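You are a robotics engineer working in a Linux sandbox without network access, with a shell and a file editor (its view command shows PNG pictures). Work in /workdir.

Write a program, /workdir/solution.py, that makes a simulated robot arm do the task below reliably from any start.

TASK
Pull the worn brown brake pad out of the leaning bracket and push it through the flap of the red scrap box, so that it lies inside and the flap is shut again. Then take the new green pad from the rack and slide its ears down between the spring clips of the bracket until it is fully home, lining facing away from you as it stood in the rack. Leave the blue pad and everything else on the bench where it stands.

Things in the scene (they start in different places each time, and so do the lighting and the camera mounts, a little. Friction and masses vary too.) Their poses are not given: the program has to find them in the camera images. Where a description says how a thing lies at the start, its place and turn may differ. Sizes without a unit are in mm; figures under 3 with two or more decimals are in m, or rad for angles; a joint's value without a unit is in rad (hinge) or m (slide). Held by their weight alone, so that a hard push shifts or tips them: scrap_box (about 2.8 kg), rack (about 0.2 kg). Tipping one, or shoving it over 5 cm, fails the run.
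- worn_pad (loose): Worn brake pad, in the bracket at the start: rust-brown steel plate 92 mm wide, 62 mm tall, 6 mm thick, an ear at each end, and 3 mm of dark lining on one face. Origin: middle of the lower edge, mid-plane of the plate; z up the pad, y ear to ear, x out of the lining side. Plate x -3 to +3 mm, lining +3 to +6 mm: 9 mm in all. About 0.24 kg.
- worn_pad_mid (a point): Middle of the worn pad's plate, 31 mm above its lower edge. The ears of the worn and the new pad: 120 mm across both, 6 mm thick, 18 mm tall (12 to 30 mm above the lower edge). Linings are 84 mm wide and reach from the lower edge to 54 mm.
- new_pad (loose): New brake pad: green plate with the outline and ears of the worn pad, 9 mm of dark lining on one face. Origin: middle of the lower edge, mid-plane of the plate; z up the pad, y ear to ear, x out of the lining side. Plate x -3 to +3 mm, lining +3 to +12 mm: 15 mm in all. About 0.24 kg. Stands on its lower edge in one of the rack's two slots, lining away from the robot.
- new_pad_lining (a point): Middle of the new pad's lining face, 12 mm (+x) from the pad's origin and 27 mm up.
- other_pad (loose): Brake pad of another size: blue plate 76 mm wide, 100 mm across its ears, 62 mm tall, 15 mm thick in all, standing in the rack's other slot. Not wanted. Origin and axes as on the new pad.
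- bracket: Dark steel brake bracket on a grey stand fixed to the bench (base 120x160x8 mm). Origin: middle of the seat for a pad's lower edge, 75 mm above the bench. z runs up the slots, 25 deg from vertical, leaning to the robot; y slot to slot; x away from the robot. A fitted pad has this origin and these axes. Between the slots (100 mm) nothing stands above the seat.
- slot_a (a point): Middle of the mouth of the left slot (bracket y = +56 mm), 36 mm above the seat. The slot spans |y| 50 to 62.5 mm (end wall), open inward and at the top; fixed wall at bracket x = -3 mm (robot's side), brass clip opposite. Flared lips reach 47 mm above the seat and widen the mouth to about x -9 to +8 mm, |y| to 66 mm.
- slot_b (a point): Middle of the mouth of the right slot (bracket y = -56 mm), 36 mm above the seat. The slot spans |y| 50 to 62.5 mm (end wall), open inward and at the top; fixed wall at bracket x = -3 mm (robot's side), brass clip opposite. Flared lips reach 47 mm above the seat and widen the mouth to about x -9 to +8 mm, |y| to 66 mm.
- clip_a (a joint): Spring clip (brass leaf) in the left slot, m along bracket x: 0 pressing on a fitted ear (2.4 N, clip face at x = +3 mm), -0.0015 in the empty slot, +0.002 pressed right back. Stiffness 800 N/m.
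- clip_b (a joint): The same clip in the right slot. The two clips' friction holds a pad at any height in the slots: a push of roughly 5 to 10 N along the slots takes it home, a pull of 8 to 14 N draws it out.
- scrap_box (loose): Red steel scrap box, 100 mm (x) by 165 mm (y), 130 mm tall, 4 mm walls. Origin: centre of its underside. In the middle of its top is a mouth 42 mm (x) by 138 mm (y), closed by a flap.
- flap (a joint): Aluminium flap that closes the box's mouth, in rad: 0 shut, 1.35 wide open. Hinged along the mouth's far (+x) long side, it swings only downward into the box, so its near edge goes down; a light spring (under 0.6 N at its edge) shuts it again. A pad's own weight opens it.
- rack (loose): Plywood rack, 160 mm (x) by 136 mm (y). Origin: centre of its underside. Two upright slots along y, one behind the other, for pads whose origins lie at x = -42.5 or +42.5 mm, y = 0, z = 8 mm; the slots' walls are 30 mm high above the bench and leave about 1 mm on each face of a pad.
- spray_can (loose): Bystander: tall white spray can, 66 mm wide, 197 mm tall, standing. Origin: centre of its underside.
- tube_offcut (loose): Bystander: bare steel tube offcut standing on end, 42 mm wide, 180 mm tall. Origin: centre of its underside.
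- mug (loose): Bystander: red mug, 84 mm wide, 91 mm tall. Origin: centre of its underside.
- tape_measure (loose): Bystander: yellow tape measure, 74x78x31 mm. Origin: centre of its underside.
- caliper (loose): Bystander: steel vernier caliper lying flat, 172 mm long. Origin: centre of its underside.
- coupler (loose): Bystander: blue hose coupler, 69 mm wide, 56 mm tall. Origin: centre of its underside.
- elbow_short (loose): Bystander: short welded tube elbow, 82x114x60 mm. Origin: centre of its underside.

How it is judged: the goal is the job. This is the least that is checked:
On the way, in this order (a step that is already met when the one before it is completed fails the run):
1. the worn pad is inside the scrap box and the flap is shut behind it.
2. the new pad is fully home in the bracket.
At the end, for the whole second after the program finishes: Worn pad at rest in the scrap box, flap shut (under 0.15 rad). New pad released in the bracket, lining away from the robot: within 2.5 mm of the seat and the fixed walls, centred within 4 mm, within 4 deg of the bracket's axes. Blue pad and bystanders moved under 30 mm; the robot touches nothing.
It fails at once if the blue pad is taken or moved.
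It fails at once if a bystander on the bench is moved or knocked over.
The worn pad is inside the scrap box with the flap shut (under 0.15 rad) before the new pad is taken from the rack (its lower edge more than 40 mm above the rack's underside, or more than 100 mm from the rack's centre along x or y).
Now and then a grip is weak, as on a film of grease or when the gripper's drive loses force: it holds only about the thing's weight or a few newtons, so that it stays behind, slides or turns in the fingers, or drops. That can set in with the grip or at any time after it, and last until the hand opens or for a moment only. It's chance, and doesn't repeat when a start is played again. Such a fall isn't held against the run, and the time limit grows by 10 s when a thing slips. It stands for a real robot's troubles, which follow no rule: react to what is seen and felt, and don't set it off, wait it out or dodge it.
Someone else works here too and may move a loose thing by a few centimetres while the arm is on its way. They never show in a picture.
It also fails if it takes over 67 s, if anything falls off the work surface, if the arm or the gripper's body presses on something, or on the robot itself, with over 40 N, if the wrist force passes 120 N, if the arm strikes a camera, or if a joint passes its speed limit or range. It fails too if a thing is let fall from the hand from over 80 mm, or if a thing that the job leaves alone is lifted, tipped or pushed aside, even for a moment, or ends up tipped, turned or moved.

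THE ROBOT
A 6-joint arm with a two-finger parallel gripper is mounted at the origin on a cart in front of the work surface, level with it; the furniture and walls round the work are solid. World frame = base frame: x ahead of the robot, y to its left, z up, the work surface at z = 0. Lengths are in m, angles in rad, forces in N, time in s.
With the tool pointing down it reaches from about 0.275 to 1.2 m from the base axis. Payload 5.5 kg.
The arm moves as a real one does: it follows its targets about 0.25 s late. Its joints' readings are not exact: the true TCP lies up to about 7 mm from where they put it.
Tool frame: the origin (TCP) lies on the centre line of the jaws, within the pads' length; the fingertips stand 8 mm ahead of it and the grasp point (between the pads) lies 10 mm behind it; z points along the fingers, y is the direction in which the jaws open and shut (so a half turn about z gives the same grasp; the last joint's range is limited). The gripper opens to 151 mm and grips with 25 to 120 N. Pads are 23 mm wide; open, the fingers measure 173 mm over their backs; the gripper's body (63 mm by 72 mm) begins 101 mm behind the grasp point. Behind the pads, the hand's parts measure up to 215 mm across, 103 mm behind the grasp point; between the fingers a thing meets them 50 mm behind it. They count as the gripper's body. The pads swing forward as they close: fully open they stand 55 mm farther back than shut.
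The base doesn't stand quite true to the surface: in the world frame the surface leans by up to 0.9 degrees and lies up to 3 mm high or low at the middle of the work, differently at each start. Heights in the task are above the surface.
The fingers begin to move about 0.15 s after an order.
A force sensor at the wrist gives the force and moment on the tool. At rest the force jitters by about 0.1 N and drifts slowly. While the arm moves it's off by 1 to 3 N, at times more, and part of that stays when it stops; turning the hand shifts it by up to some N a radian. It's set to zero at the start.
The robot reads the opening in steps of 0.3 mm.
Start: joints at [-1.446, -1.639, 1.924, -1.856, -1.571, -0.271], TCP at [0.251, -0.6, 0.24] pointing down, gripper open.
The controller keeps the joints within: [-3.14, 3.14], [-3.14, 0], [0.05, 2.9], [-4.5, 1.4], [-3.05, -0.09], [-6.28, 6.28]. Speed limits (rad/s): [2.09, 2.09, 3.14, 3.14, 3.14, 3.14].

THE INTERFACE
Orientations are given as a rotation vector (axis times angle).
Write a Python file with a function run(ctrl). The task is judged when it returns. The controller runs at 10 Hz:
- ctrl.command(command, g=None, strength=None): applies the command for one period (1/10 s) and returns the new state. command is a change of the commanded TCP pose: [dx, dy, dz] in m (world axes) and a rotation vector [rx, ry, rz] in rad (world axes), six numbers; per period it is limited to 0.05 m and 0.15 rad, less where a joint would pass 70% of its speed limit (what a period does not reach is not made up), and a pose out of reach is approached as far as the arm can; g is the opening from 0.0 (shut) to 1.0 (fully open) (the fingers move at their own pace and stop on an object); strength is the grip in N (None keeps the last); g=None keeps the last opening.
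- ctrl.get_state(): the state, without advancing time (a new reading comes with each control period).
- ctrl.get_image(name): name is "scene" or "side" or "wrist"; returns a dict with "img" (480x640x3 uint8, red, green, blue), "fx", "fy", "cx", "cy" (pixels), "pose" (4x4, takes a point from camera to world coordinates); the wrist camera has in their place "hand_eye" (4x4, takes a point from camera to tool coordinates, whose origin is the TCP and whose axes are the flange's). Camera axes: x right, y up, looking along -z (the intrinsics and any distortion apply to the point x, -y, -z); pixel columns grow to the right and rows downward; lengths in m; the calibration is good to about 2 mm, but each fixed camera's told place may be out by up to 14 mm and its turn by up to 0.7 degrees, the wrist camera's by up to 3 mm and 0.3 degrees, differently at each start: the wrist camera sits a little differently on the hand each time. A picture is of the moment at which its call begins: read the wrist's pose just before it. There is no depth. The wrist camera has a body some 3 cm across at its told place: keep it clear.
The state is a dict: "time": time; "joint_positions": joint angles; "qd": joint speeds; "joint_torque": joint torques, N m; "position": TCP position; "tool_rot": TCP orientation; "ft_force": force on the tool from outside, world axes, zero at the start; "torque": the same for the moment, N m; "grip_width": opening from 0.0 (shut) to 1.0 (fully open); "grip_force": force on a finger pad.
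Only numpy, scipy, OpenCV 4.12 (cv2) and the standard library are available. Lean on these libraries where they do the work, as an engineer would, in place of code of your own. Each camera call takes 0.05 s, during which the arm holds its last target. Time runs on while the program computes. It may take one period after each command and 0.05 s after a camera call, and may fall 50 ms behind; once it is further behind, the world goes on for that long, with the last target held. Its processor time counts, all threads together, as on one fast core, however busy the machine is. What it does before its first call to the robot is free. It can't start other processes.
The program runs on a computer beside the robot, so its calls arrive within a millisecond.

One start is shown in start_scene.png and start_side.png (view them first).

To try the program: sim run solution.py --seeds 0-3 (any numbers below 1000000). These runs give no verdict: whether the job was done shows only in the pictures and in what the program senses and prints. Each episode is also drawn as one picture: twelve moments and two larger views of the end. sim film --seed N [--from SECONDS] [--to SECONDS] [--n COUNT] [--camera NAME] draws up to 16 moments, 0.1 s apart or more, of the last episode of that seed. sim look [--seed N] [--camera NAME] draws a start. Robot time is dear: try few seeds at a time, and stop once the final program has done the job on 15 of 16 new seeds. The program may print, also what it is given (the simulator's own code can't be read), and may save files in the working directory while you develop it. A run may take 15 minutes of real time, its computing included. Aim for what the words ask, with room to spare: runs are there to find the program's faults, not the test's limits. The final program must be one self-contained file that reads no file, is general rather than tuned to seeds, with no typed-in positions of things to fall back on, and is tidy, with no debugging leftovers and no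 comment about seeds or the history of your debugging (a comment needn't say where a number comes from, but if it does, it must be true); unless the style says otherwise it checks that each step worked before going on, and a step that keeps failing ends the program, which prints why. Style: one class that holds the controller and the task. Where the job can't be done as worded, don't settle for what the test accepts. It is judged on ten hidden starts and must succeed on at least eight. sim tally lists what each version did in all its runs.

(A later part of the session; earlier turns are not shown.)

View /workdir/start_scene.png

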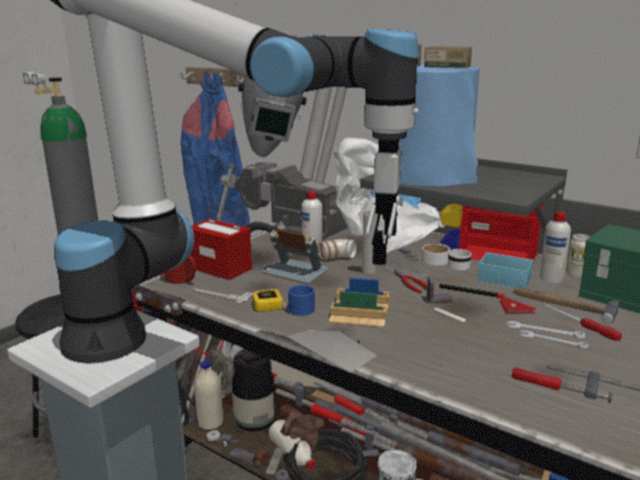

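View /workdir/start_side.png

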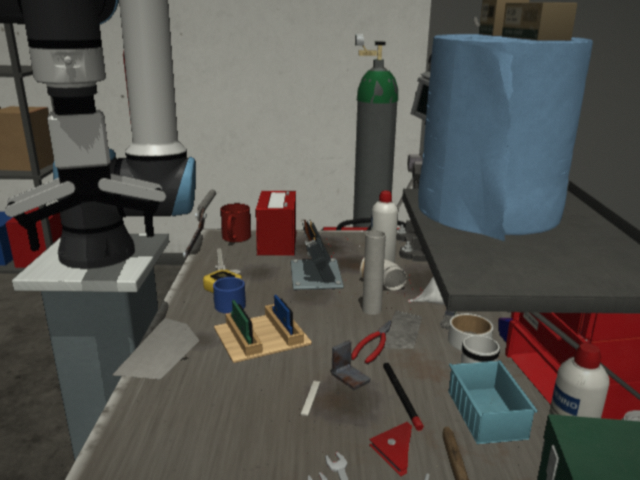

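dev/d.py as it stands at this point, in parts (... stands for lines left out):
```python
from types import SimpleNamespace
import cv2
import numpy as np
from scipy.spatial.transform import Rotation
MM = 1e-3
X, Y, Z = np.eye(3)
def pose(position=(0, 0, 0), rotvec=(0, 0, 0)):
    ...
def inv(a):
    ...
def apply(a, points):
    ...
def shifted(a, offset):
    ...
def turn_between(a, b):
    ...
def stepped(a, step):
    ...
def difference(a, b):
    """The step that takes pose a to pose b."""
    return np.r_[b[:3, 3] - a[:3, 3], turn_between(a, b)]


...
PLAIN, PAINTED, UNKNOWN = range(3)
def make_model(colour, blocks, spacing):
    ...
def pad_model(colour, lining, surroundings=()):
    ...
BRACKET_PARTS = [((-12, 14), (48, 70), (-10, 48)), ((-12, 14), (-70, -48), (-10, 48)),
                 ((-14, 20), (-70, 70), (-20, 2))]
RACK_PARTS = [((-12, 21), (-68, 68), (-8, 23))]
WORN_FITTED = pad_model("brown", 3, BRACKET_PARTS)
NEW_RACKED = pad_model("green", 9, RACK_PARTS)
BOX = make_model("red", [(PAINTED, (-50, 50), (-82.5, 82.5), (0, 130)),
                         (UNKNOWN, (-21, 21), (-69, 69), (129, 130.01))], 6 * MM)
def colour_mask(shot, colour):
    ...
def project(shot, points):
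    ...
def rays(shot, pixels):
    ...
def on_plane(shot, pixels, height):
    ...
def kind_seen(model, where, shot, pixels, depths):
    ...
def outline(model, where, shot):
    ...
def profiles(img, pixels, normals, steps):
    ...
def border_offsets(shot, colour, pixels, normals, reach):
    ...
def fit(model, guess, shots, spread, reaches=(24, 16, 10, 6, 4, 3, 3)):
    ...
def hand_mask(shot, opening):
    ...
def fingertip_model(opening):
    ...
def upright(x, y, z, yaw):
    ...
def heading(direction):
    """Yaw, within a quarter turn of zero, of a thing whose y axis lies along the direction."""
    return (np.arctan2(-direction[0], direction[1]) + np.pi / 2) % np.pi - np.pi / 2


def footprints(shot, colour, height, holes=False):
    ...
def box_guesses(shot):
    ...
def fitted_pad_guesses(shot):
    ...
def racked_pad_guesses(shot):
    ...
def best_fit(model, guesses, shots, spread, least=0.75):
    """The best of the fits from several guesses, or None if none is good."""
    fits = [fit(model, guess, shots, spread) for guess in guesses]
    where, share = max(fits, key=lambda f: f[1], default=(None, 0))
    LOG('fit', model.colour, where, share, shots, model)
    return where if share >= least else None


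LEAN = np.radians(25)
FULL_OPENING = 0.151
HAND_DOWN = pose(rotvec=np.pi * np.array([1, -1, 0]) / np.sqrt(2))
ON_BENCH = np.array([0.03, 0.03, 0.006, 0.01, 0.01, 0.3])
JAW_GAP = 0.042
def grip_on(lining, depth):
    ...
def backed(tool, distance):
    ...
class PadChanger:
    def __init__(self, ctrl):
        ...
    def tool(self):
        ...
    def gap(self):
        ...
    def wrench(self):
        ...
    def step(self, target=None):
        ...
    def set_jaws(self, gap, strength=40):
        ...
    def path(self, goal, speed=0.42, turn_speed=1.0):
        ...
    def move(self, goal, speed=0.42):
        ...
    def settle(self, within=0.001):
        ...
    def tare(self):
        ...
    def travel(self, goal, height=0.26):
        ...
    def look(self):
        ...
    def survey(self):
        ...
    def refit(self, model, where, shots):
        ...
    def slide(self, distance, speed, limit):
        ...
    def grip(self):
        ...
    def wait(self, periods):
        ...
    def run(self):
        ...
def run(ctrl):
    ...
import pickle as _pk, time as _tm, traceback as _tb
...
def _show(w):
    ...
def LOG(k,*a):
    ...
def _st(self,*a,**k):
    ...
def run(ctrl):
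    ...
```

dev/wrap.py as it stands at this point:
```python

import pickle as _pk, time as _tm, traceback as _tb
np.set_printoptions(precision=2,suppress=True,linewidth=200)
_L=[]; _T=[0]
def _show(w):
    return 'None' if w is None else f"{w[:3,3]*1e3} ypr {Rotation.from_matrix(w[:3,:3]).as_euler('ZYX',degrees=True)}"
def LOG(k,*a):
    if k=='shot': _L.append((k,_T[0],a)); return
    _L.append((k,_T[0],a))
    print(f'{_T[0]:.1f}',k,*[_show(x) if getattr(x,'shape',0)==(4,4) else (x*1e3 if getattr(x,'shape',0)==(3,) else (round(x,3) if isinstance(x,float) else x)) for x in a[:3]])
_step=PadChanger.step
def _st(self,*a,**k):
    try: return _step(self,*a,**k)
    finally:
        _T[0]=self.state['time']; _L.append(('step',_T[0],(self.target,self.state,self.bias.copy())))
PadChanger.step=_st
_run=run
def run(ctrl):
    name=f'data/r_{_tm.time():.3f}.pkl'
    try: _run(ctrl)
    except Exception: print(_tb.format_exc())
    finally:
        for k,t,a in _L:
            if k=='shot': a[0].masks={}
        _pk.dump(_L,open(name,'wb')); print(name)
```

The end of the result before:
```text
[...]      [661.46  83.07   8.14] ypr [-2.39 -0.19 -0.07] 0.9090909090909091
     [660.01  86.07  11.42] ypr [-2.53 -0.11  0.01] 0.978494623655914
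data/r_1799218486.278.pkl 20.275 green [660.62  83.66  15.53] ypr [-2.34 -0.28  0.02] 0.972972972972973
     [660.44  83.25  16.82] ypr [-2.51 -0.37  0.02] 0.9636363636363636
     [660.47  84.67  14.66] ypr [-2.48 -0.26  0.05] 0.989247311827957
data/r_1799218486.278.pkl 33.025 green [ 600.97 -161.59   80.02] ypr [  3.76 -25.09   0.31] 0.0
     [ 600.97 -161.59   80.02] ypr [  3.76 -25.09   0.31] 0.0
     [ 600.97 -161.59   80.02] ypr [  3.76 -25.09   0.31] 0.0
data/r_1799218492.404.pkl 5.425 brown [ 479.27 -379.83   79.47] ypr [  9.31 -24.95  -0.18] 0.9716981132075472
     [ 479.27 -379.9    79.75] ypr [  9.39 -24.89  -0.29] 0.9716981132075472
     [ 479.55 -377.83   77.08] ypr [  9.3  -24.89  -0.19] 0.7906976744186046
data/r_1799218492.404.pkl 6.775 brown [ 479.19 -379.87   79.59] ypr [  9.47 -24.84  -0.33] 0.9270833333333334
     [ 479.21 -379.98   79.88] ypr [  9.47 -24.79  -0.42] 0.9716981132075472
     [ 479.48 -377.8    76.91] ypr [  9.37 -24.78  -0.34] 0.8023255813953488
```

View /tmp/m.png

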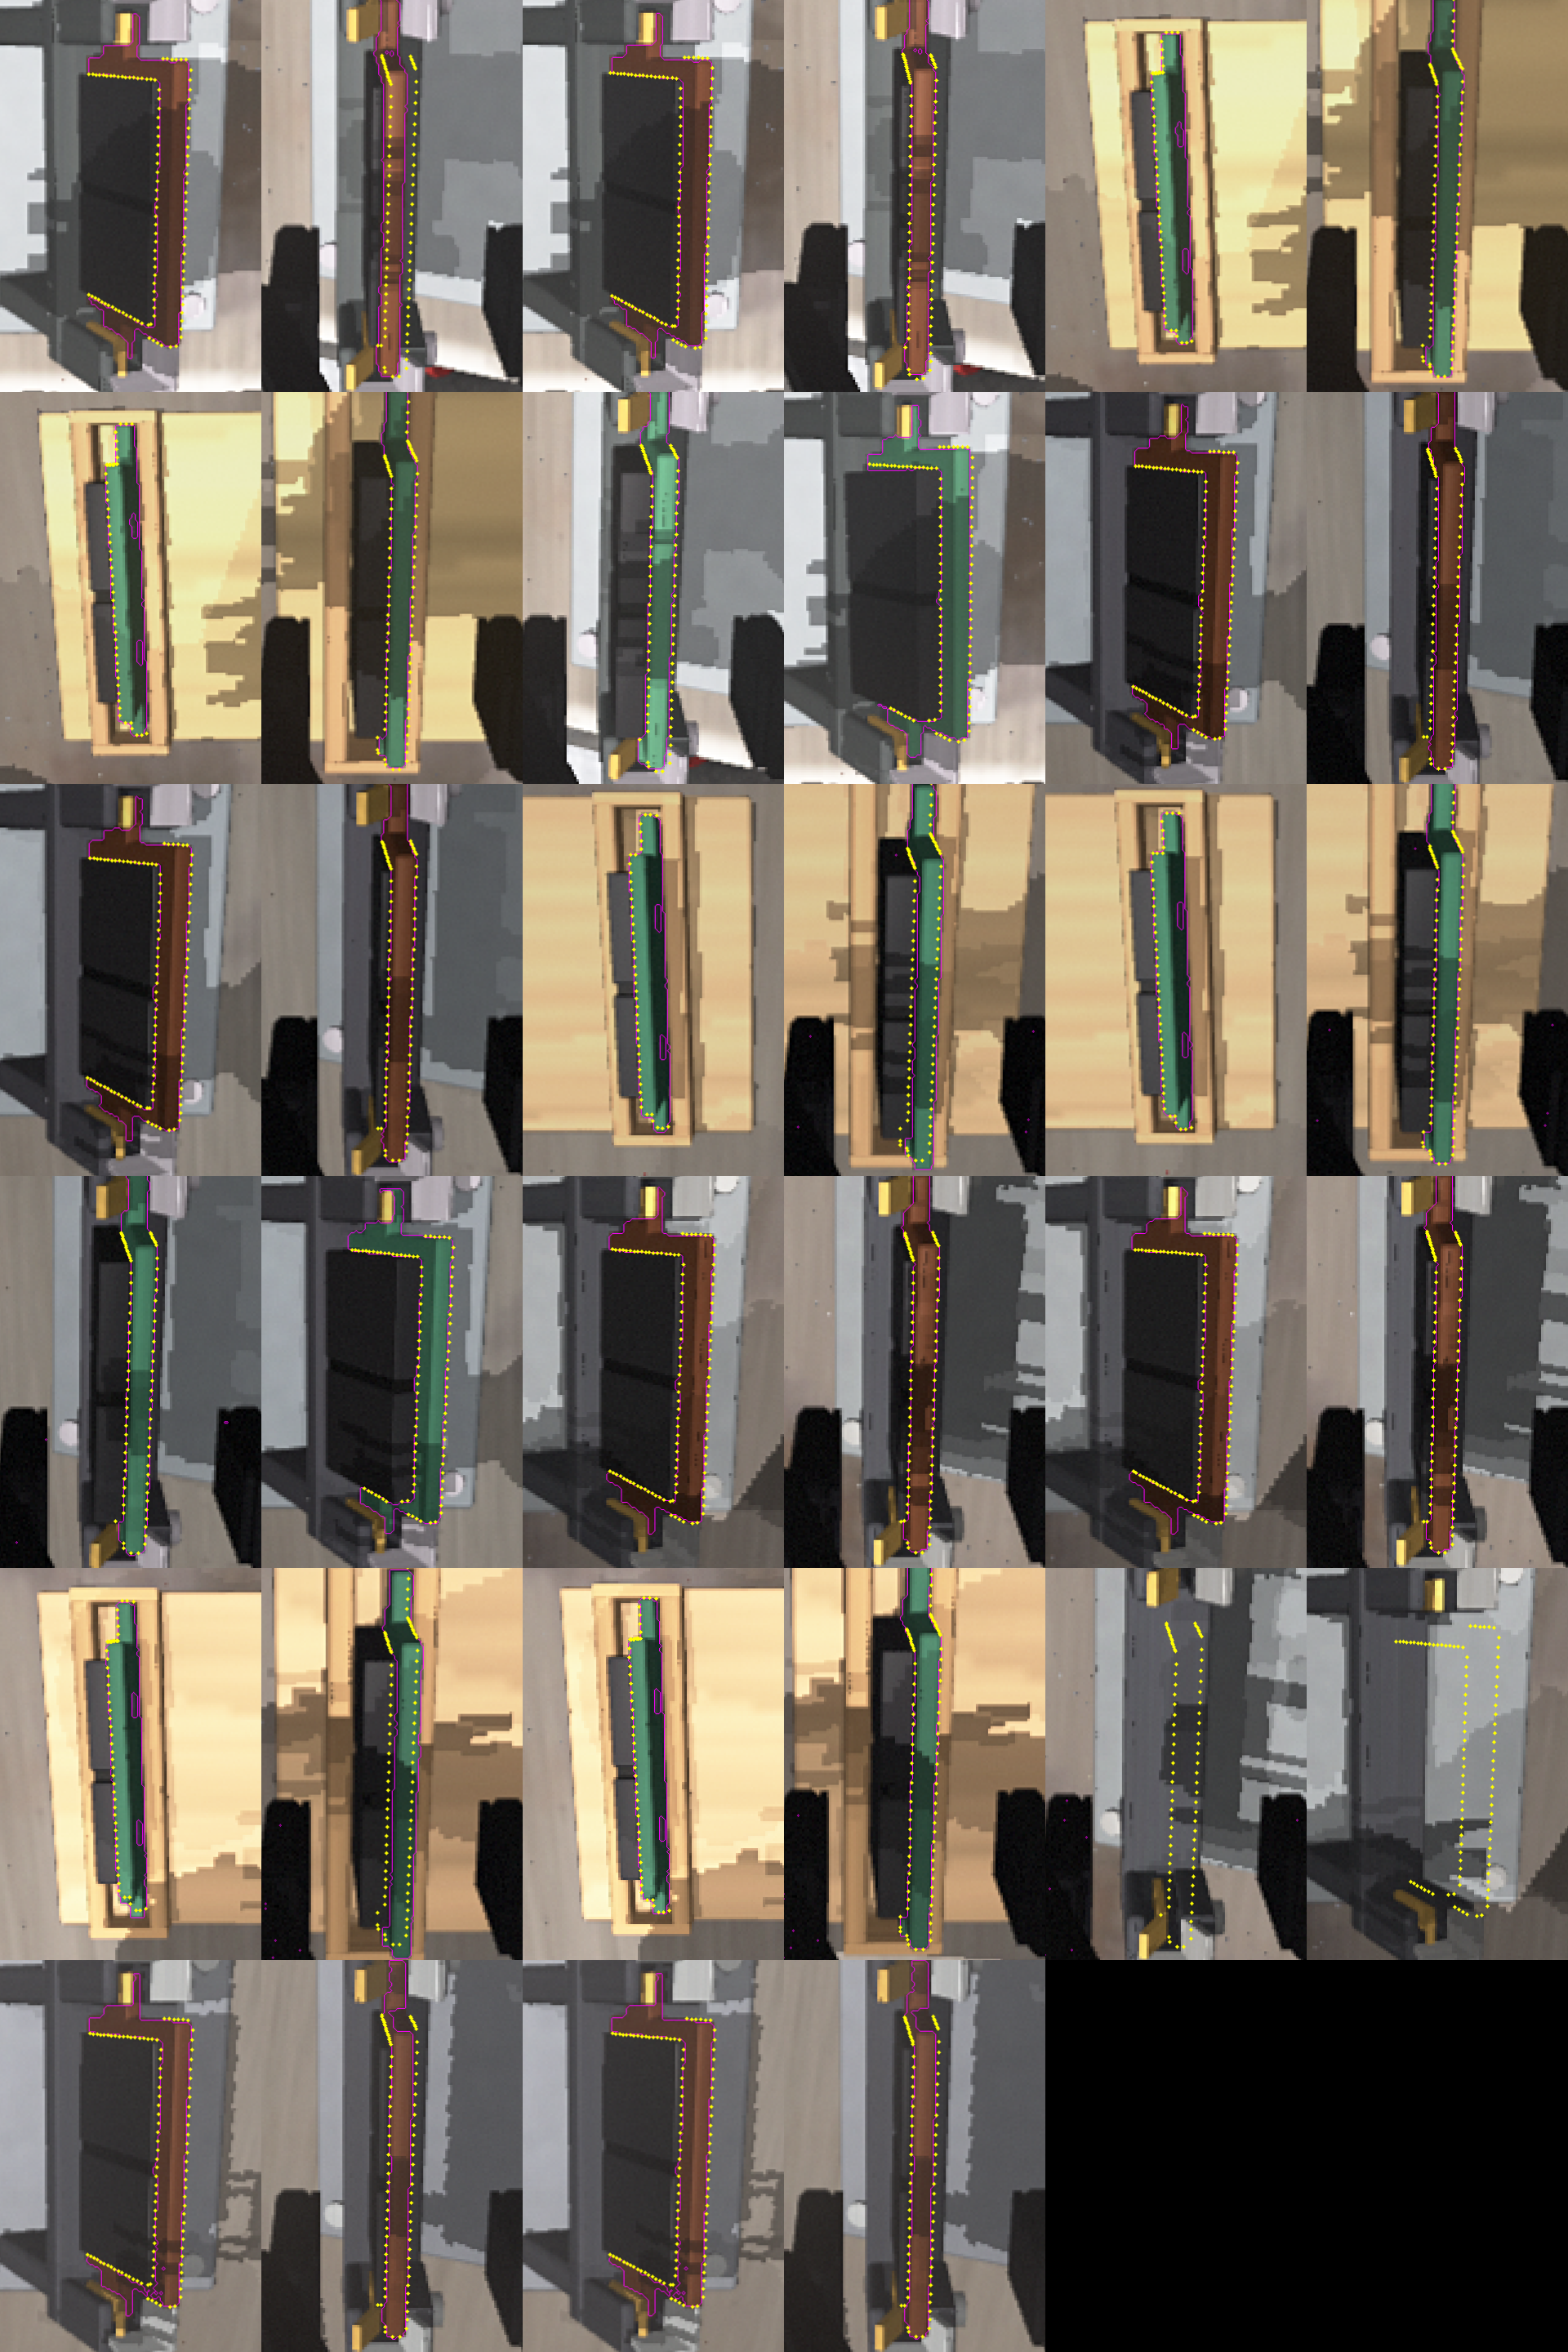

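```bash
cd /workdir; cat > dev/src.py <<'E'
"""Brake pad change: scrap the worn pad, then fit the new one.

Everything is found with the wrist camera, by fitting block models to the outlines of their paint.
The last millimetres are done by feel. Poses are 4x4 matrices; lengths are in m unless marked.
"""
from types import SimpleNamespace

import cv2
import numpy as np
from scipy.optimize import least_squares
from scipy.spatial.transform import Rotation

MM = 1e-3
X, Y, Z = np.eye(3)


# ---------------------------------------------------------------- poses

def pose(position=(0, 0, 0), rotvec=(0, 0, 0)):
    out = np.eye(4)
    out[:3, :3] = Rotation.from_rotvec(rotvec).as_matrix()
    out[:3, 3] = position
    return out


def apply(a, points):
    return np.asarray(points) @ a[:3, :3].T + a[:3, 3]


def stepped(a, step):
    """Pose a, moved by step[:3] and turned about its own origin by step[3:], both in world axes."""
    out = pose(rotvec=step[3:]) @ a
    out[:3, 3] = a[:3, 3] + step[:3]
    return out


def difference(a, b):
    """The step that takes pose a to pose b."""
    return np.r_[b[:3, 3] - a[:3, 3], Rotation.from_matrix(b[:3, :3] @ a[:3, :3].T).as_rotvec()]


def backed(tool, distance):
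    """A tool pose, drawn back along the fingers."""
    return tool @ pose(-distance * Z)


def heading(direction):
    """Yaw, within a quarter turn of zero, of a thing whose y axis lies along the direction."""
    return (np.arctan2(-direction[0], direction[1]) + np.pi / 2) % np.pi - np.pi / 2


inv, norm = np.linalg.inv, np.linalg.norm


# ---------------------------------------------------------------- the robot and the things

FULL_OPENING = 151 * MM
FINGER_LINK = 80 * MM           # the fingertips swing on an arc of this radius
FINGERTIP = 8 * MM              # how far they stand ahead of the TCP
JAW_GAP = 42 * MM               # opening with which a pad is approached
GRIP_FORCE = 35                 # N: low, so that a pad gives in the fingers before the wrist is overloaded
TRAVEL_HEIGHT = 0.25            # of the TCP: a held pad clears the tallest bystander
HAND_DOWN = pose(rotvec=np.pi * (X - Y) / np.sqrt(2))    # jaws along x, camera on the right
SWEEP = ((0.52, -0.42, 0.36), (0.62, 0.16, 0.36))        # camera pass over the work area
TRIES = 6

LEAN = np.radians(25)
PAD_HEIGHT = 62 * MM
BOX_TOP = 130 * MM
EARS_ENTER = 35 * MM            # height of a pad over its seat at which the ears reach the lips

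# How far a guessed pose may be out: along, then about, x, y and z.
ON_BENCH = np.array([0.03, 0.03, 0.006, 0.01, 0.01, 0.3])
IN_SLOTS = np.array([0.004, 0.003, 0.02, 0.1, 0.1, 0.03])

PLAIN, PAINTED, UNKNOWN = range(3)


def make_model(colour, blocks, spacing):
    """A thing made of blocks (kind, x range, y range, z range, in mm), with points along their edges."""
    spans = np.array([block[1:] for block in blocks], float) * MM
    kinds = np.array([block[0] for block in blocks])
    points, axes = [], []
    for span in spans[kinds != UNKNOWN]:
        for i in range(3):
            j, k = (i + 1) % 3, (i + 2) % 3
            count = max(2, round((span[i, 1] - span[i, 0]) / spacing))
            for a in span[j]:
                for b in span[k]:
                    edge = np.empty((count, 3))
                    edge[:, i] = np.linspace(*span[i], count + 2)[1:-1]
                    edge[:, j], edge[:, k] = a, b
                    points.append(edge)
                    axes += [i] * count
    return SimpleNamespace(colour=colour, spans=spans, kinds=kinds, points=np.vstack(points), axes=np.array(axes))


def make_pad(name, colour, lining, depth):
    """A pad with `lining` mm of lining, to be pinched with the fingertips `depth` mm below its top."""
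    blocks = [(PAINTED, (-3, 3), (-46, 46), (0, 62)),
              (PAINTED, (-3, 3), (-60, 60), (12, 30)),
              (PLAIN, (3, 3 + lining), (-40, 40), (1, 53.5))]
    bracket = [(UNKNOWN, (-12, 14), (48, 70), (-10, 48)),
               (UNKNOWN, (-12, 14), (-70, -48), (-10, 48)),
               (UNKNOWN, (-14, 20), (-70, 70), (-20, 2))]
    rack = [(UNKNOWN, (-12, 21), (-68, 68), (-8, 23))]
    return SimpleNamespace(
        name=name, colour=colour, thickness=(6 + lining) * MM,
        pinch=pose((lining / 2 * MM, 0, PAD_HEIGHT - depth * MM + FINGERTIP)) @ HAND_DOWN,
        bare=make_model(colour, blocks, 3 * MM),
        fitted=make_model(colour, blocks + bracket, 3 * MM),
        racked=make_model(colour, blocks + rack, 3 * MM))


WORN = make_pad("worn pad", "brown", lining=3, depth=20)
NEW = make_pad("new pad", "green", lining=9, depth=30)
PAD_CORNERS = np.array([(0, side * y, z) for side in (-1, 1) for y, z in ((46, 0), (46, 62), (60, 12), (60, 30))]) * MM
BOX = make_model("red", [(PAINTED, (-50, 50), (-82.5, 82.5), (0, 130)),
                         (UNKNOWN, (-21, 21), (-69, 69), (129, 130.01))], 6 * MM)


def finger_swing(gap):
    """How much farther back the fingertips stand at an opening than when shut."""
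    return FINGER_LINK - np.sqrt(FINGER_LINK ** 2 - gap ** 2 / 4)


def fingertip_model(gap):
    y = gap / 2 / MM
    return make_model("black", [(PAINTED, (-11.5, 11.5), (y, y + 11), (-30, 8)),
                                (PAINTED, (-11.5, 11.5), (-y - 11, -y), (-30, 8)),
                                (UNKNOWN, (-13, 13), (-60, 60), (-60, -24))], 1.5 * MM)


# ---------------------------------------------------------------- vision
# A shot is a picture with its camera's pose (x right, y down, z ahead) and the part the hand leaves free.

def colour_mask(shot, colour):
    """Where the picture shows a paint (255, else 0), in shadow and under glare too."""
    if colour not in shot.masks:
        r, g, b = cv2.split(cv2.GaussianBlur(shot.img.astype(np.float32), (3, 3), 0.5))
        if colour == "green":
            mask = (g > r - 3) & (g > b + 3) & (2 * g - r - b > 0.22 * g + 2) & (r < 220)
        elif colour == "brown":
            mask = (r - g > 0.2 * r + 2) & (g - b > 0.14 * (r - b)) & (g - b < 0.45 * (r - b))
        elif colour == "red":
            mask = (r - g > 0.38 * r + 3) & (np.abs(g - b) < 0.14 * (r - b))
        else:
            mask = np.maximum(np.maximum(r, g), b) < 55
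        shot.masks[colour] = mask.astype(np.uint8) * 255
    return shot.masks[colour]


def project(shot, points):
    local = apply(inv(shot.camera), points)
    return local[:, :2] / local[:, 2:] * shot.focal + shot.centre


def rays(shot, pixels):
    return np.c_[(pixels - shot.centre) / shot.focal, np.ones(len(pixels))] @ shot.camera[:3, :3].T


def seen_from(frame, shot):
    """The same shot, with the camera's pose given in another frame."""
    return SimpleNamespace(**{**vars(shot), "camera": inv(frame) @ shot.camera})


def hand_mask(shot, gap):
    """The part of the picture that the fingertips, their links and the gripper's body leave free."""
    free = np.full(shot.img.shape[:2], 255, np.uint8)
    y, back = gap / 2 / MM, finger_swing(gap) / MM
    parts = [[(13, y - 1, y + 13, 10 - back), (13, y - 1, y + 13, -28 - back)],
             [(13, y + 3, y + 38, -25 - back), (20, 5, 40, -110)],
             [(22, 0, 40, -108), (22, 0, 40, -160)]]
    for sections in parts:
        for side in (-1, 1):
            corners = [(a, side * b, z) for x, y0, y1, z in sections for a in (-x, x) for b in (y0, y1)]
            pixels = project(shot, apply(shot.tool, np.array(corners) * MM))
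            cv2.fillConvexPoly(free, cv2.convexHull(pixels.astype(np.int32)), 0)
    return free


def kind_seen(model, where, shot, pixels, depths):
    """The kind of the first block along each pixel's ray; unknown blocks count only up to the given depths."""
    ray = rays(shot, pixels) @ where[:3, :3] + 1e-12
    eye = apply(inv(where), shot.camera[:3, 3])
    a = (model.spans[:, :, 0] - eye) / ray[:, None]
    b = (model.spans[:, :, 1] - eye) / ray[:, None]
    enter, leave = np.minimum(a, b).max(2), np.maximum(a, b).min(2)
    enter[(enter > leave) | ((model.kinds == UNKNOWN) & (enter > depths[:, None]))] = np.inf
    return np.where(np.isfinite(enter.min(1)), model.kinds[enter.argmin(1)], PLAIN)


def outline(model, where, shot):
    """Indices of the model points on the visible border of the paint, and their outward normals in the picture."""
    pixels = project(shot, apply(where, model.points))
    along = project(shot, apply(where, model.points + np.eye(3)[model.axes] * MM)) - pixels
    normals = along[:, ::-1] * (1, -1) / (norm(along, axis=1, keepdims=True) + 1e-9)
    index = np.flatnonzero(((pixels > 3) & (pixels < np.array(shot.free.shape[::-1]) - 4)).all(1))
    cols, rows = np.round(pixels[index]).astype(int).T
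    index = index[shot.free[rows, cols] > 0]
    pixels, normals = pixels[index], normals[index]
    depths = apply(inv(shot.camera) @ where, model.points[index])[:, 2] + 2 * MM
    kinds = np.array([kind_seen(model, where, shot, pixels + d * normals, depths)
                      for d in (-2.5, -0.02, 0.02, 2.5)]).T
    outward = (kinds == (PAINTED, PAINTED, PLAIN, PLAIN)).all(1)
    inward = (kinds == (PLAIN, PLAIN, PAINTED, PAINTED)).all(1)
    normals[inward] *= -1
    return index[outward | inward], normals[outward | inward]


def profiles(img, pixels, normals, steps):
    grid = (pixels[:, None] + steps[:, None] * normals[:, None]).astype(np.float32)
    return cv2.remap(img, grid, None, cv2.INTER_LINEAR).astype(float)


def border_offsets(shot, colour, pixels, normals, reach):
    """Distance along each normal to the nearest place where the paint ends; inf if none is within reach."""
    steps = np.arange(-reach, reach + 0.5)
    paint = profiles(colour_mask(shot, colour), pixels, normals, steps) > 127
    ends = np.where(paint[:, :-1] & ~paint[:, 1:], steps[:-1] + 0.5, np.inf)
    rough = ends[np.arange(len(pixels)), np.abs(ends).argmin(1)]
    # Within a pixel, the border lies where the inner and the outer colour are evenly mixed.
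    colours = profiles(shot.img, pixels + np.clip(rough, -reach, reach)[:, None] * normals, normals,
                       np.arange(-1.75, 2, 0.5))
    change = colours[:, :1] - colours[:, -1:]
    inner = ((colours - colours[:, -1:]) * change).sum(2) / (np.square(change).sum(2) + 1e-6)
    return rough + 0.5 * np.clip(inner, 0, 1).sum(1) - 2


def fit(model, guess, shots, spread, reaches=(24, 16, 10, 6, 4, 3, 3)):
    """Fit the model's outline to the shots by robust Gauss-Newton steps, searching ever fewer pixels.

    Returns the pose and a score: the share of the outline that lies where the pose puts it, with the
    edges of each direction counting alike, so that a thing shifted along its long edges scores badly.
    """
    where, prior, score = guess, np.diag(1 / np.square(spread)), 0.0
    for reach in reaches:
        slopes, offsets, axes = [], [], []
        for shot in shots:
            index, normals = outline(model, where, shot)
            if len(index) == 0:
                continue
            points = apply(where, model.points[index])
            pixels = project(shot, points)
            slope = np.stack([((project(shot, points + axis * 1e-5) - pixels) * normals).sum(1) / 1e-5
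                              for axis in (X, Y, Z)], 1)
            slopes.append(np.c_[slope, np.cross(points - where[:3, 3], slope)])
            offsets.append(border_offsets(shot, model.colour, pixels, normals, reach))
            axes.append(model.axes[index])
        if sum(map(len, offsets)) < 25:
            return where, 0.0
        slopes, offsets, axes = np.vstack(slopes), np.concatenate(offsets), np.concatenate(axes)
        counts = np.bincount(axes, minlength=3)
        shares = np.bincount(axes, np.abs(offsets) < 1.8, minlength=3) / np.maximum(counts, 1)
        score = np.average(shares, weights=np.minimum(counts, 12))
        found = np.isfinite(offsets)
        slopes, offsets, step = slopes[found], offsets[found], np.zeros(6)
        for scale in (reach / 2, reach / 3, reach / 4):
            weights = 0.3 / (1 + np.square((offsets - slopes @ step) / scale)) ** 2 / max(1, reach / 4) ** 2
            weighted = slopes.T * weights
            step = np.linalg.solve(weighted @ slopes + prior, weighted @ offsets + prior @ difference(where, guess))
        where = stepped(where, step)
    return where, score


def best_fit(model, guesses, shots, spread, least=0.7):
    """The best of the fits from several guesses, or None if none is good."""
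    where, score = max((fit(model, guess, shots, spread) for guess in guesses),
                       key=lambda result: result[1], default=(None, 0))
    LOG('fit', model.colour, where, score, shots, model)
    return where if score >= least else None


def footprints(shot, colour, height, holes=False):
    """Level pose, length and width of each patch of a paint (or hole in one), taken to lie at a height."""
    contours, tree = cv2.findContours(colour_mask(shot, colour) & shot.free, cv2.RETR_CCOMP, cv2.CHAIN_APPROX_SIMPLE)
    for contour, links in zip(contours, tree[0] if contours else ()):
        if (links[3] >= 0) == holes and cv2.contourArea(contour) > 60:
            ray, eye = rays(shot, contour[:, 0].astype(float)), shot.camera[:3, 3]
            flat = eye[:2] + ray[:, :2] * ((height - eye[2]) / ray[:, 2:])
            corners = cv2.boxPoints(cv2.minAreaRect((flat / MM).astype(np.float32))) * MM
            short, long = sorted(np.diff(corners[:3], axis=0), key=norm)
            yield pose((*corners.mean(0), height), heading(long) * Z), norm(long), norm(short)


def box_guesses(shot):
    """The flap is a hole of known size in the red paint."""
    return [patch @ pose(-BOX_TOP * Z) for patch, length, width in footprints(shot, "red", BOX_TOP, holes=True)
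            if 0.115 < length < 0.155 and 0.028 < width < 0.052]


def bracket_guesses(shot):
    return [patch @ pose(rotvec=-LEAN * Y) @ pose(-0.044 * Z)
            for patch, length, width in footprints(shot, WORN.colour, 0.115) if 0.075 < length < 0.15 and width < 0.07]


def rack_guesses(shot):
    return [patch @ pose(-0.042 * Z)
            for patch, length, width in footprints(shot, NEW.colour, 0.05) if 0.085 < length < 0.15 and width < 0.06]


def flap_is_shut(shot, box):
    """Whether bare aluminium fills the box's mouth."""
    points = np.array([(x, y, BOX_TOP) for x in np.linspace(-0.014, 0.014, 7) for y in np.linspace(-0.06, 0.06, 21)])
    cols, rows = np.round(project(shot, apply(box, points))).astype(int).T
    colours = shot.img[np.clip(rows, 0, shot.img.shape[0] - 1), np.clip(cols, 0, shot.img.shape[1] - 1)]
    return np.mean((colours.min(1) > 0.7 * colours.max(1)) & (colours.max(1) > 50)) > 0.95


def pose_in_hand(shot, pad, expected):
    """Pose in the tool frame of a pinched pad, which the camera sees edge-on as a strip of paint.

    The two ends of the strip tell how far the pad has slid and turned from where it is expected.
    """
    shot = seen_from(shot.tool, shot)
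    columns = project(shot, [(0, expected[1, 3], z) for z in (-0.03, 0.06)])[:, 0]
    band = colour_mask(shot, pad.colour)[:, int(columns.min()) - 4:int(columns.max()) + 5]
    rows = np.flatnonzero(np.count_nonzero(band, axis=1) >= 4)
    strip = max(np.split(rows, np.flatnonzero(np.diff(rows) > 8) + 1), key=len)
    if len(strip) < 60:
        return None

    def slipped(slip):
        return pose((slip[0], 0, slip[1]), slip[2] * Y) @ expected

    def misses(slip):
        ends = project(shot, apply(slipped(slip), PAD_CORNERS))[:, 1]
        return np.array([ends.min() - strip[0], ends.max() - strip[-1]])

    LOG('hold', misses(np.zeros(3)))
    if (np.abs(misses(np.zeros(3))) < (3.5, 5)).all():
        return expected
    spread = np.array([0.002, 0.012, 0.12])
    slip = least_squares(lambda s: np.r_[misses(s), s / spread], np.zeros(3), x_scale=spread).x
    LOG('slipped', slip)
    return slipped(slip)


# ---------------------------------------------------------------- the task

class PadChanger:
    """Holds the controller and does the job. A step that goes wrong raises RuntimeError and is tried again."""

    def __init__(self, ctrl):
        self.ctrl = ctrl
        self.state = ctrl.get_state()
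        self.target = self.tool()           # the commanded TCP pose
        self.opening = None
        self.force_zero = np.zeros(3)
        self.camera_shift = np.zeros(3)     # correction of the wrist camera's told place
        self.bracket = self.box = self.rack = None      # rack: pose of the new pad standing in it
        self.held = None                    # pose in the tool frame of the pad in the hand
        self.place = {WORN.name: "bracket", NEW.name: "rack"}       # where each pad was last

    def run(self):
        for name, stage in (("find the work", self.survey),
                            ("scrap the worn pad", self.scrap_worn_pad),
                            ("fit the new pad", self.fit_new_pad)):
            if not self.persist(name, stage):
                return
        print("Done: the worn pad is in the scrap box and the new pad is home.")

    def persist(self, name, stage):
        for _ in range(TRIES):
            try:
                stage()
                return True
            except RuntimeError as setback:
                print(f"{self.state['time']:.1f} s, trying to {name}: {setback}")
                self.withdraw()
        print(f"Giving up: could not {name} in {TRIES} tries.")
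        return False

    # ------------------------------------------------------------ senses

    def tool(self):
        return pose(self.state["position"], self.state["tool_rot"])

    def gap(self):
        return self.state["grip_width"] * FULL_OPENING

    def force(self):
        """Force on the hand since the last tare, in tool axes."""
        return (self.state["ft_force"] - self.force_zero) @ self.target[:3, :3]

    def tare(self):
        self.force_zero = self.state["ft_force"].copy()

    def look(self):
        self.state = self.ctrl.get_state()
        view = self.ctrl.get_image("wrist")
        mount = pose(self.camera_shift) @ view["hand_eye"] @ np.diag([1, -1, -1, 1])
        shot = SimpleNamespace(img=view["img"], masks={}, tool=self.tool(), camera=self.tool() @ mount,
                               focal=np.array([view["fx"], view["fy"]]), centre=np.array([view["cx"], view["cy"]]))
        shot.free = hand_mask(shot, self.gap())
        LOG('shot', shot, self.state)
        return shot

    # ------------------------------------------------------------ motion

    def step(self, target=None):
        """One control period towards the target. Notices when a held pad is gone."""
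        change = np.zeros(6) if target is None else difference(self.target, target)
        change /= max(1, norm(change[:3]) / 0.048, norm(change[3:]) / 0.14)
        self.state = self.ctrl.command(change, self.opening, GRIP_FORCE)
        self.target = stepped(self.target, change)
        if self.held is not None and self.gap() < 1.5 * MM:
            self.held = None
            raise RuntimeError("the pad slipped out of the fingers")

    def wait(self, periods):
        for _ in range(periods):
            self.step()

    def path(self, goal, speed):
        """Targets along a straight line with soft ends, slow enough for the wrist and the base joint."""
        change = difference(self.target, goal)
        wrists = [backed(end, 0.4)[:3, 3] for end in (self.target, goal)]
        seconds = max(norm(change[:3]) / speed, norm(change[3:]) / 0.9,
                      norm(wrists[1] - wrists[0]) / min(norm(wrist[:2]) for wrist in wrists))
        periods = max(1, int(np.ceil(seconds * 10)))
        pace = np.convolve(np.ones(periods), np.ones(min(periods, 3)))
        return [stepped(self.target, change * done) for done in np.cumsum(pace) / pace.sum()]

    def move(self, goal, speed=0.42):
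        for target in self.path(goal, speed):
            self.step(target)

    def settle(self, within=1 * MM):
        """Wait for the arm to arrive, and make up whatever the controller cut from the commands."""
        goal = self.target
        for _ in range(25):
            error = difference(self.tool(), goal)
            if norm(error[:3]) + 0.1 * norm(error[3:]) < within:
                return
            self.step()
            if np.abs(self.state["qd"]).max() < 0.004 and norm(difference(self.tool(), goal)[:3]) > 1.5 * MM:
                LOG('resync', difference(self.tool(), goal)[:3])
                self.target = self.tool()
                self.move(goal, 0.1)
        raise RuntimeError("the arm does not reach its target")

    def travel(self, goal, within=2 * MM):
        """Go up, across and down to the goal."""
        if norm(goal[:2, 3] - self.target[:2, 3]) > 0.12 or self.held is not None:
            if self.target[2, 3] < TRAVEL_HEIGHT:
                self.move(pose((TRAVEL_HEIGHT - self.target[2, 3]) * Z) @ self.target)
            self.move(pose(max(0, TRAVEL_HEIGHT - goal[2, 3]) * Z) @ goal)
        elif self.target[2, 3] < goal[2, 3] - 0.02:
            self.move(pose((goal[2, 3] - self.target[2, 3]) * Z) @ self.target)
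        self.move(goal)
        self.settle(within)

    def slide(self, distance, speed, limit, watch=None):
        """Move along the fingers, yielding sideways. Stops and returns False if the force passes the limit (N)."""
        periods = max(1, int(np.ceil(abs(distance) / speed * 10)))
        for _ in range(periods):
            self.yield_step(distance / periods)
            if -np.sign(distance) * self.force()[2] > limit:
                self.halt()
                return False
            if watch:
                watch()
        return True

    def yield_step(self, advance=0.0):
        sideways = self.force()[:2]
        give = np.clip((sideways - np.clip(sideways, -2.5, 2.5)) * 0.06 * MM, -0.6 * MM, 0.6 * MM)
        self.step(self.target @ pose((*give, advance)))

    def halt(self):
        """Take back the part of a slide that the arm has not yet made."""
        self.step(backed(self.target, (inv(self.tool()) @ self.target)[2, 3]))

    def withdraw(self):
        """After a setback: let go of nothing that is held, and draw back from whatever is near."""
        if self.held is None and self.gap() < 1.5 * MM:
            self.opening = 0.0
        if self.target[2, 3] < TRAVEL_HEIGHT - 0.03:
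            try:
                self.move(backed(self.target, 0.05), 0.12)
            except RuntimeError as setback:
                print(setback)

    # ------------------------------------------------------------ fingers

    def open_jaws(self, gap, wait=True):
        self.held, self.opening = None, gap / FULL_OPENING
        for _ in range(10 * wait):
            self.step()
            if abs(self.gap() - gap) < 1.5 * MM:
                break

    def pinch(self, pad):
        """Close on a pad's faces, giving way to it meanwhile."""
        for _ in range(3):
            self.opening = 0.0
            for _ in range(8):
                self.yield_step()
                if self.state["grip_force"] > 0.7 * GRIP_FORCE:
                    break
            self.yield_step()
            if not -5 * MM < self.gap() - pad.thickness < 2 * MM:
                self.open_jaws(JAW_GAP)
                raise RuntimeError(f"the fingers missed the {pad.name}")
            if self.state["grip_force"] > 0.7 * GRIP_FORCE:
                self.held = inv(pad.pinch)
                return
            self.open_jaws(pad.thickness + 6 * MM)
        raise RuntimeError("the grip stays weak")

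    def check_hold(self, pad):
        """Update where the pad sits in the hand from a picture, and return that picture."""
        shot = self.look()
        seen = pose_in_hand(shot, pad, self.held)
        if seen is not None:
            self.held = seen
        return shot

    # ------------------------------------------------------------ finding things

    def sweep(self):
        """Pictures from a pass over the work area."""
        start, end = (pose(point) @ HAND_DOWN for point in SWEEP)
        if abs(self.target[1, 3] - end[1, 3]) < abs(self.target[1, 3] - start[1, 3]):
            start, end = end, start
        self.move(start)
        shots = []
        for i, target in enumerate(self.path(end, 0.45)):
            self.step(target)
            if i % 2:
                shots.append(self.look())
        self.settle(0.02)
        return shots + [self.look()]

    def survey(self):
        self.open_jaws(JAW_GAP, wait=False)
        shots = self.sweep()
        self.calibrate_camera(shots)
        found = []
        for name, model, guesses in (("worn pad", WORN.fitted, bracket_guesses), ("scrap box", BOX, box_guesses),
                                     ("new pad", NEW.racked, rack_guesses)):
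            where, score = max((fit(model, guess, [shot], ON_BENCH) for shot in shots for guess in guesses(shot)),
                               key=lambda result: result[1], default=(None, 0))
            LOG('survey', name, where, score)
            if score < 0.7:
                raise RuntimeError(f"the {name} is not to be seen")
            found.append(where)
        self.bracket, self.box, self.rack = found

    def calibrate_camera(self, shots):
        """Correct the camera's told place on the hand by where the fingertips appear."""
        in_hand = [seen_from(shot.tool, shot) for shot in shots[1::2]]
        for shot in in_hand:
            shot.free = np.ones_like(shot.free)
        tips, score = fit(fingertip_model(self.gap()), pose(-finger_swing(self.gap()) * Z), in_hand,
                          np.array([3e-3, 3e-3, 1e-4, 1e-4, 1e-4, 1e-4]), (8, 6, 4, 3))
        if score > 0.3:
            self.camera_shift -= tips[:3, 3] * (1, 1, 0)
        LOG('cal', self.camera_shift, score)

    def locate(self, name, model, guesses, shots):
        where = best_fit(model, guesses, shots, ON_BENCH)
        if where is None:
            raise RuntimeError(f"the {name} is not where it was")
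        return where

    def confirm(self, name, model, where):
        """Check in a fresh picture that nobody has moved a thing."""
        now, score = fit(model, where, [self.look()], ON_BENCH * (1, 1, 0.1, 0.1, 0.1, 0.1), (16, 8, 4, 3))
        LOG('conf', (now - where)[:3, 3], score)
        if score < 0.6 or norm((now - where)[:2, 3]) > 4 * MM:
            self.halt()
            raise RuntimeError(f"the {name} has moved")

    def view_bracket(self):
        level = pose(apply(self.bracket, 0.044 * Z), heading(self.bracket[:2, 1]) * Z)
        self.travel(level @ pose((0.01, 0.04, 0.115)) @ HAND_DOWN)
        return self.look()

    def view_box(self):
        self.travel(self.box @ pose((0, 0.07, TRAVEL_HEIGHT)) @ HAND_DOWN, 3 * MM)
        shot = self.look() if self.held is None else self.check_hold(WORN)
        self.box = self.locate("scrap box", BOX, [self.box, *box_guesses(shot)], [shot])
        return shot

    def hover(self, pad, where):
        """Put the open fingers just above a standing pad and take a picture."""
        self.move(where @ pose((0, 0, PAD_HEIGHT + 0.022 + FINGERTIP - pad.pinch[2, 3])) @ pad.pinch)
        self.settle()
        return self.look()

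    def pad_in_bracket(self, pad, shots):
        """Pose, in the bracket's frame, of a pad at any height in the slots; None if it is not there."""
        return best_fit(pad.fitted, [pose(height * Z) for height in (0, 0.013, 0.026)],
                        [seen_from(self.bracket, shot) for shot in shots], IN_SLOTS)

    # ------------------------------------------------------------ taking a pad

    def reach_and_pinch(self, pad, where, watch=None):
        """From just above a standing pad, go down over it and close the fingers."""
        goal = where @ pad.pinch
        distance = (inv(goal) @ self.target)[2, 3]
        self.move(backed(goal, -distance))
        self.tare()
        if not (self.slide(0.028, 0.07, 10, watch) and self.slide(-distance - 0.028, 0.1, 10)):
            raise RuntimeError(f"the fingers met something on their way to the {pad.name}")
        self.settle(2 * MM)
        self.pinch(pad)

    def lift_out(self, pad, distance, seated_until):
        """Draw the pinched pad out of its slot; a grip that fades early on is given up with the pad still in it."""
        start = self.tool()

        def watch_grip():
            if self.state["grip_force"] < 0.4 * GRIP_FORCE and norm((self.tool() - start)[:3, 3]) < seated_until:
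                self.halt()
                self.open_jaws(JAW_GAP)
                raise RuntimeError(f"the grip on the {pad.name} went weak")

        if not self.slide(-distance, 0.07, 40, watch_grip):
            self.open_jaws(JAW_GAP)
            raise RuntimeError(f"the {pad.name} sticks")
        self.wait(1)

    def grip_in_bracket(self, pad):
        self.open_jaws(JAW_GAP, wait=False)
        shots = [self.view_bracket()]
        if not self.bracket_measured:
            self.bracket = self.locate(pad.name, pad.fitted, [self.bracket], shots)
            shots.append(self.hover(pad, self.bracket))
            self.bracket = where = self.locate(pad.name, pad.fitted, [self.bracket], shots)
            self.bracket_measured = True
        else:
            offset = self.pad_in_bracket(pad, shots)
            if offset is not None:
                shots.append(self.hover(pad, self.bracket @ offset))
                offset = self.pad_in_bracket(pad, shots)
            if offset is None:
                self.place[pad.name] = "loose"
                raise RuntimeError(f"the {pad.name} is not in the bracket")
            where = self.bracket @ offset
        self.reach_and_pinch(pad, where)
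        return (inv(self.bracket) @ where)[2, 3]

    def take_from_rack(self):
        self.open_jaws(JAW_GAP, wait=False)
        self.travel(self.rack @ pose((-0.11, 0.05, 0.21)) @ HAND_DOWN)
        shots = [self.look()]
        where = best_fit(NEW.racked, [self.rack, *rack_guesses(shots[0])], shots, ON_BENCH)
        if where is None:
            self.place[NEW.name] = "loose"
            raise RuntimeError("the new pad is not in the rack")
        self.rack = where
        self.move(self.rack @ pose((0, 0, 0.17)) @ NEW.pinch)
        shots.append(self.hover(NEW, self.rack))
        self.rack = self.locate(NEW.name, NEW.racked, [self.rack], shots)
        self.reach_and_pinch(NEW, self.rack, lambda: self.confirm("rack", NEW.racked, self.rack))
        self.lift_out(NEW, 0.035, 0.012)

    # ------------------------------------------------------------ the worn pad

    def scrap_worn_pad(self):
        if self.place[WORN.name] == "loose":
            raise RuntimeError("loose")
        if self.place[WORN.name] == "bracket" and self.held is None:
            height = self.grip_in_bracket(WORN)
            self.lift_out(WORN, EARS_ENTER + 0.02 - height, 0.018 - height)
        if self.held is not None:
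            self.post_worn_pad()
        self.move(backed(self.target, 0.045), 0.15)
        self.open_jaws(JAW_GAP, wait=False)
        if not flap_is_shut(self.view_box(), self.box):
            raise RuntimeError("the flap is not shut")

    def post_worn_pad(self):
        """Push the pad through the flap until the fingertips are inside too, and let go."""
        shots = [self.view_box()]

        def over_mouth(height):
            # The hand stays upright; the pad keeps to the near side, away from the hanging flap.
            corners = apply(HAND_DOWN @ self.held, PAD_CORNERS)
            middle = (corners[:, 1].min() + corners[:, 1].max()) / 2
            return self.box @ pose((-3 * MM, -middle, BOX_TOP + height - corners[:, 2].min())) @ HAND_DOWN

        self.move(over_mouth(0.02))
        self.settle()
        shots.append(self.look())
        self.box = self.locate("scrap box", BOX, [self.box], shots)
        self.move(over_mouth(0.018))
        self.tare()
        rest = (inv(self.box) @ self.target)[2, 3] - FINGERTIP - (BOX_TOP - 0.025) - 0.045
        if not (self.slide(0.045, 0.07, 6, lambda: self.confirm("scrap box", BOX, self.box))
                and self.slide(rest, 0.07, 8)):
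            raise RuntimeError("the pad is blocked on its way through the flap")
        self.settle(2 * MM)
        self.place[WORN.name] = "box"
        self.open_jaws(WORN.thickness + 4 * MM)
        self.wait(2)

    # ------------------------------------------------------------ the new pad

    def fit_new_pad(self):
        if self.place[NEW.name] == "loose":
            raise RuntimeError("loose")
        if self.held is None and self.place[NEW.name] == "bracket":
            self.grip_in_bracket(NEW)
        else:
            if self.held is None:
                self.take_from_rack()
            self.start_in_slots()
        self.push_home()
        self.check_home()

    def start_in_slots(self):
        """Bring the pad's ears just over the lips, allowing for any slip in the fingers."""
        self.travel(self.bracket @ pose(0.08 * Z) @ inv(self.held), 0.01)
        self.check_hold(NEW)
        self.move(self.bracket @ pose((0.5 * MM, 0, EARS_ENTER + 0.008)) @ inv(self.held))
        self.settle()
        self.tare()

    def pad_height(self):
        """Height over the seat at which the commanded pose puts the held pad."""
        return (inv(self.bracket) @ self.target @ self.held)[2, 3]

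    def push_home(self):
        """Push until the seat is felt, then let go."""
        for _ in range(3):
            free = self.slide(max(self.pad_height() - 5 * MM, 0), 0.03, 22)
            if not free and self.pad_height() > 0.022:
                raise RuntimeError("the ears did not enter the slots")
            self.place[NEW.name] = "bracket"
            if free:
                self.wait(2)
                free = self.slide(0.012, 0.006, 22)
            LOG('seat', free, self.pad_height())
            if not free:
                break
            # No seat: the pad has slid in the fingers. They stay close round it while they take a fresh grip.
            self.open_jaws(NEW.thickness + 6 * MM)
            self.move(backed(self.target, 0.015), 0.08)
            self.settle()
            self.pinch(NEW)
            self.check_hold(NEW)
        self.open_jaws(JAW_GAP)

    def check_home(self):
        shots = [self.hover(NEW, self.bracket), self.view_bracket()]
        offset = self.pad_in_bracket(NEW, shots)
        if offset is None:
            raise RuntimeError("the new pad does not stand in the slots")
        error = np.abs(difference(np.eye(4), offset))
        if (error[:3] > np.array([2.5, 3.5, 3.5]) * MM).any() or norm(error[3:]) > np.radians(3):
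            raise RuntimeError("the new pad is not fully home")


def run(ctrl):
    cv2.setNumThreads(1)
    PadChanger(ctrl).run()
E
sed -i 's/^        self.held = None                    # pose in the tool frame of the pad in the hand/        self.bracket_measured = False\n&/' dev/src.py
sed -i "s/    if k=='shot': _L.append/    if k in ('shot','conf'): _L.append/" dev/wrap.py
cat dev/src.py dev/wrap.py > dev/d.py; sim run dev/d.py --seeds 2,3,8,9
```

```text
seed 2: ran (1.4 s)
  peaks (forces smoothed over 0.04 s; joint_speed as a share of its limit): {'wrist_N': 0.76, 'joint_speed': 0.04}
  printed:
    Traceback (most recent call last):
      File "/workdir/dev/d.py", line 781, in run
        try: _run(ctrl)
             ~~~~^^^^^^
      File "/workdir/dev/d.py", line 761, in run
        PadChanger(ctrl).run()
        ~~~~~~~~~~~~~~~~~~~~^^
      File "/workdir/dev/d.py", line 360, in run
        if not self.persist(name, stage):
               ~~~~~~~~~~~~^^^^^^^^^^^^^
      File "/workdir/dev/d.py", line 367, in persist
        stage()
        ~~~~~^^
      File "/workdir/dev/d.py", line 539, in survey
        shots = self.sweep()
      File "/workdir/dev/d.py", line 528, in sweep
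        self.move(start)
        ~~~~~~~~~^^^^^^^
      File "/workdir/dev/d.py", line 428, in move
        self.step(target)
        ~~~~~~~~~^^^^^^^^
      File "/workdir/dev/d.py", line 776, in _st
        _T[0]=self.state['time']; _L.append(('step',_T[0],(self.target,self.state,self.bias.copy())))
                                                                                  ^^^^^^^^^
    AttributeError: 'PadChanger' object has no attribute 'bias'
    
    data/r_1799219051.407.pkl
seed 3: ran (1.4 s)
  peaks (forces smoothed over 0.04 s; joint_speed as a share of its limit): {'wrist_N': 0.76, 'joint_speed': 0.04}
  printed:
    Traceback (most recent call last):
      File "/workdir/dev/d.py", line 781, in run
        try: _run(ctrl)
             ~~~~^^^^^^
      File "/workdir/dev/d.py", line 761, in run
        PadChanger(ctrl).run()
        ~~~~~~~~~~~~~~~~~~~~^^
      File "/workdir/dev/d.py", line 360, in run
        if not self.persist(name, stage):
               ~~~~~~~~~~~~^^^^^^^^^^^^^
      File "/workdir/dev/d.py", line 367, in persist
        stage()
        ~~~~~^^
      File "/workdir/dev/d.py", line 539, in survey
        shots = self.sweep()
      File "/workdir/dev/d.py", line 528, in sweep
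        self.move(start)
        ~~~~~~~~~^^^^^^^
      File "/workdir/dev/d.py", line 428, in move
        self.step(target)
        ~~~~~~~~~^^^^^^^^
      File "/workdir/dev/d.py", line 776, in _st
        _T[0]=self.state['time']; _L.append(('step',_T[0],(self.target,self.state,self.bias.copy())))
                                                                                  ^^^^^^^^^
    AttributeError: 'PadChanger' object has no attribute 'bias'
    
    data/r_1799219051.381.pkl
seed 8: ran (1.4 s)
  peaks (forces smoothed over 0.04 s; joint_speed as a share of its limit): {'wrist_N': 0.76, 'joint_speed': 0.04}
  printed:
    Traceback (most recent call last):
      File "/workdir/dev/d.py", line 781, in run
        try: _run(ctrl)
             ~~~~^^^^^^
      File "/workdir/dev/d.py", line 761, in run
        PadChanger(ctrl).run()
        ~~~~~~~~~~~~~~~~~~~~^^
      File "/workdir/dev/d.py", line 360, in run
        if not self.persist(name, stage):
               ~~~~~~~~~~~~^^^^^^^^^^^^^
      File "/workdir/dev/d.py", line 367, in persist
        stage()
        ~~~~~^^
      File "/workdir/dev/d.py", line 539, in survey
        shots = self.sweep()
      File "/workdir/dev/d.py", line 528, in sweep
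        self.move(start)
        ~~~~~~~~~^^^^^^^
      File "/workdir/dev/d.py", line 428, in move
        self.step(target)
        ~~~~~~~~~^^^^^^^^
      File "/workdir/dev/d.py", line 776, in _st
        _T[0]=self.state['time']; _L.append(('step',_T[0],(self.target,self.state,self.bias.copy())))
                                                                                  ^^^^^^^^^
    AttributeError: 'PadChanger' object has no attribute 'bias'
    
    data/r_1799219051.381.pkl
seed 9: ran (1.4 s)
  peaks (forces smoothed over 0.04 s; joint_speed as a share of its limit): {'wrist_N': 0.76, 'joint_speed': 0.04}
  printed:
    Traceback (most recent call last):
      File "/workdir/dev/d.py", line 781, in run
        try: _run(ctrl)
             ~~~~^^^^^^
      File "/workdir/dev/d.py", line 761, in run
        PadChanger(ctrl).run()
        ~~~~~~~~~~~~~~~~~~~~^^
      File "/workdir/dev/d.py", line 360, in run
        if not self.persist(name, stage):
               ~~~~~~~~~~~~^^^^^^^^^^^^^
      File "/workdir/dev/d.py", line 367, in persist
        stage()
        ~~~~~^^
      File "/workdir/dev/d.py", line 539, in survey
        shots = self.sweep()
      File "/workdir/dev/d.py", line 528, in sweep
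        self.move(start)
        ~~~~~~~~~^^^^^^^
      File "/workdir/dev/d.py", line 428, in move
        self.step(target)
        ~~~~~~~~~^^^^^^^^
      File "/workdir/dev/d.py", line 776, in _st
        _T[0]=self.state['time']; _L.append(('step',_T[0],(self.target,self.state,self.bias.copy())))
                                                                                  ^^^^^^^^^
    AttributeError: 'PadChanger' object has no attribute 'bias'
    
    data/r_1799219051.489.pkl
seed 2 drawn, picture: /workdir/pics/film_18_2.png
seed 3 drawn, picture: /workdir/pics/film_18_3.png
seed 8 drawn, picture: /workdir/pics/film_18_8.png
seed 9 drawn, picture: /workdir/pics/film_18_9.png
4 run
```

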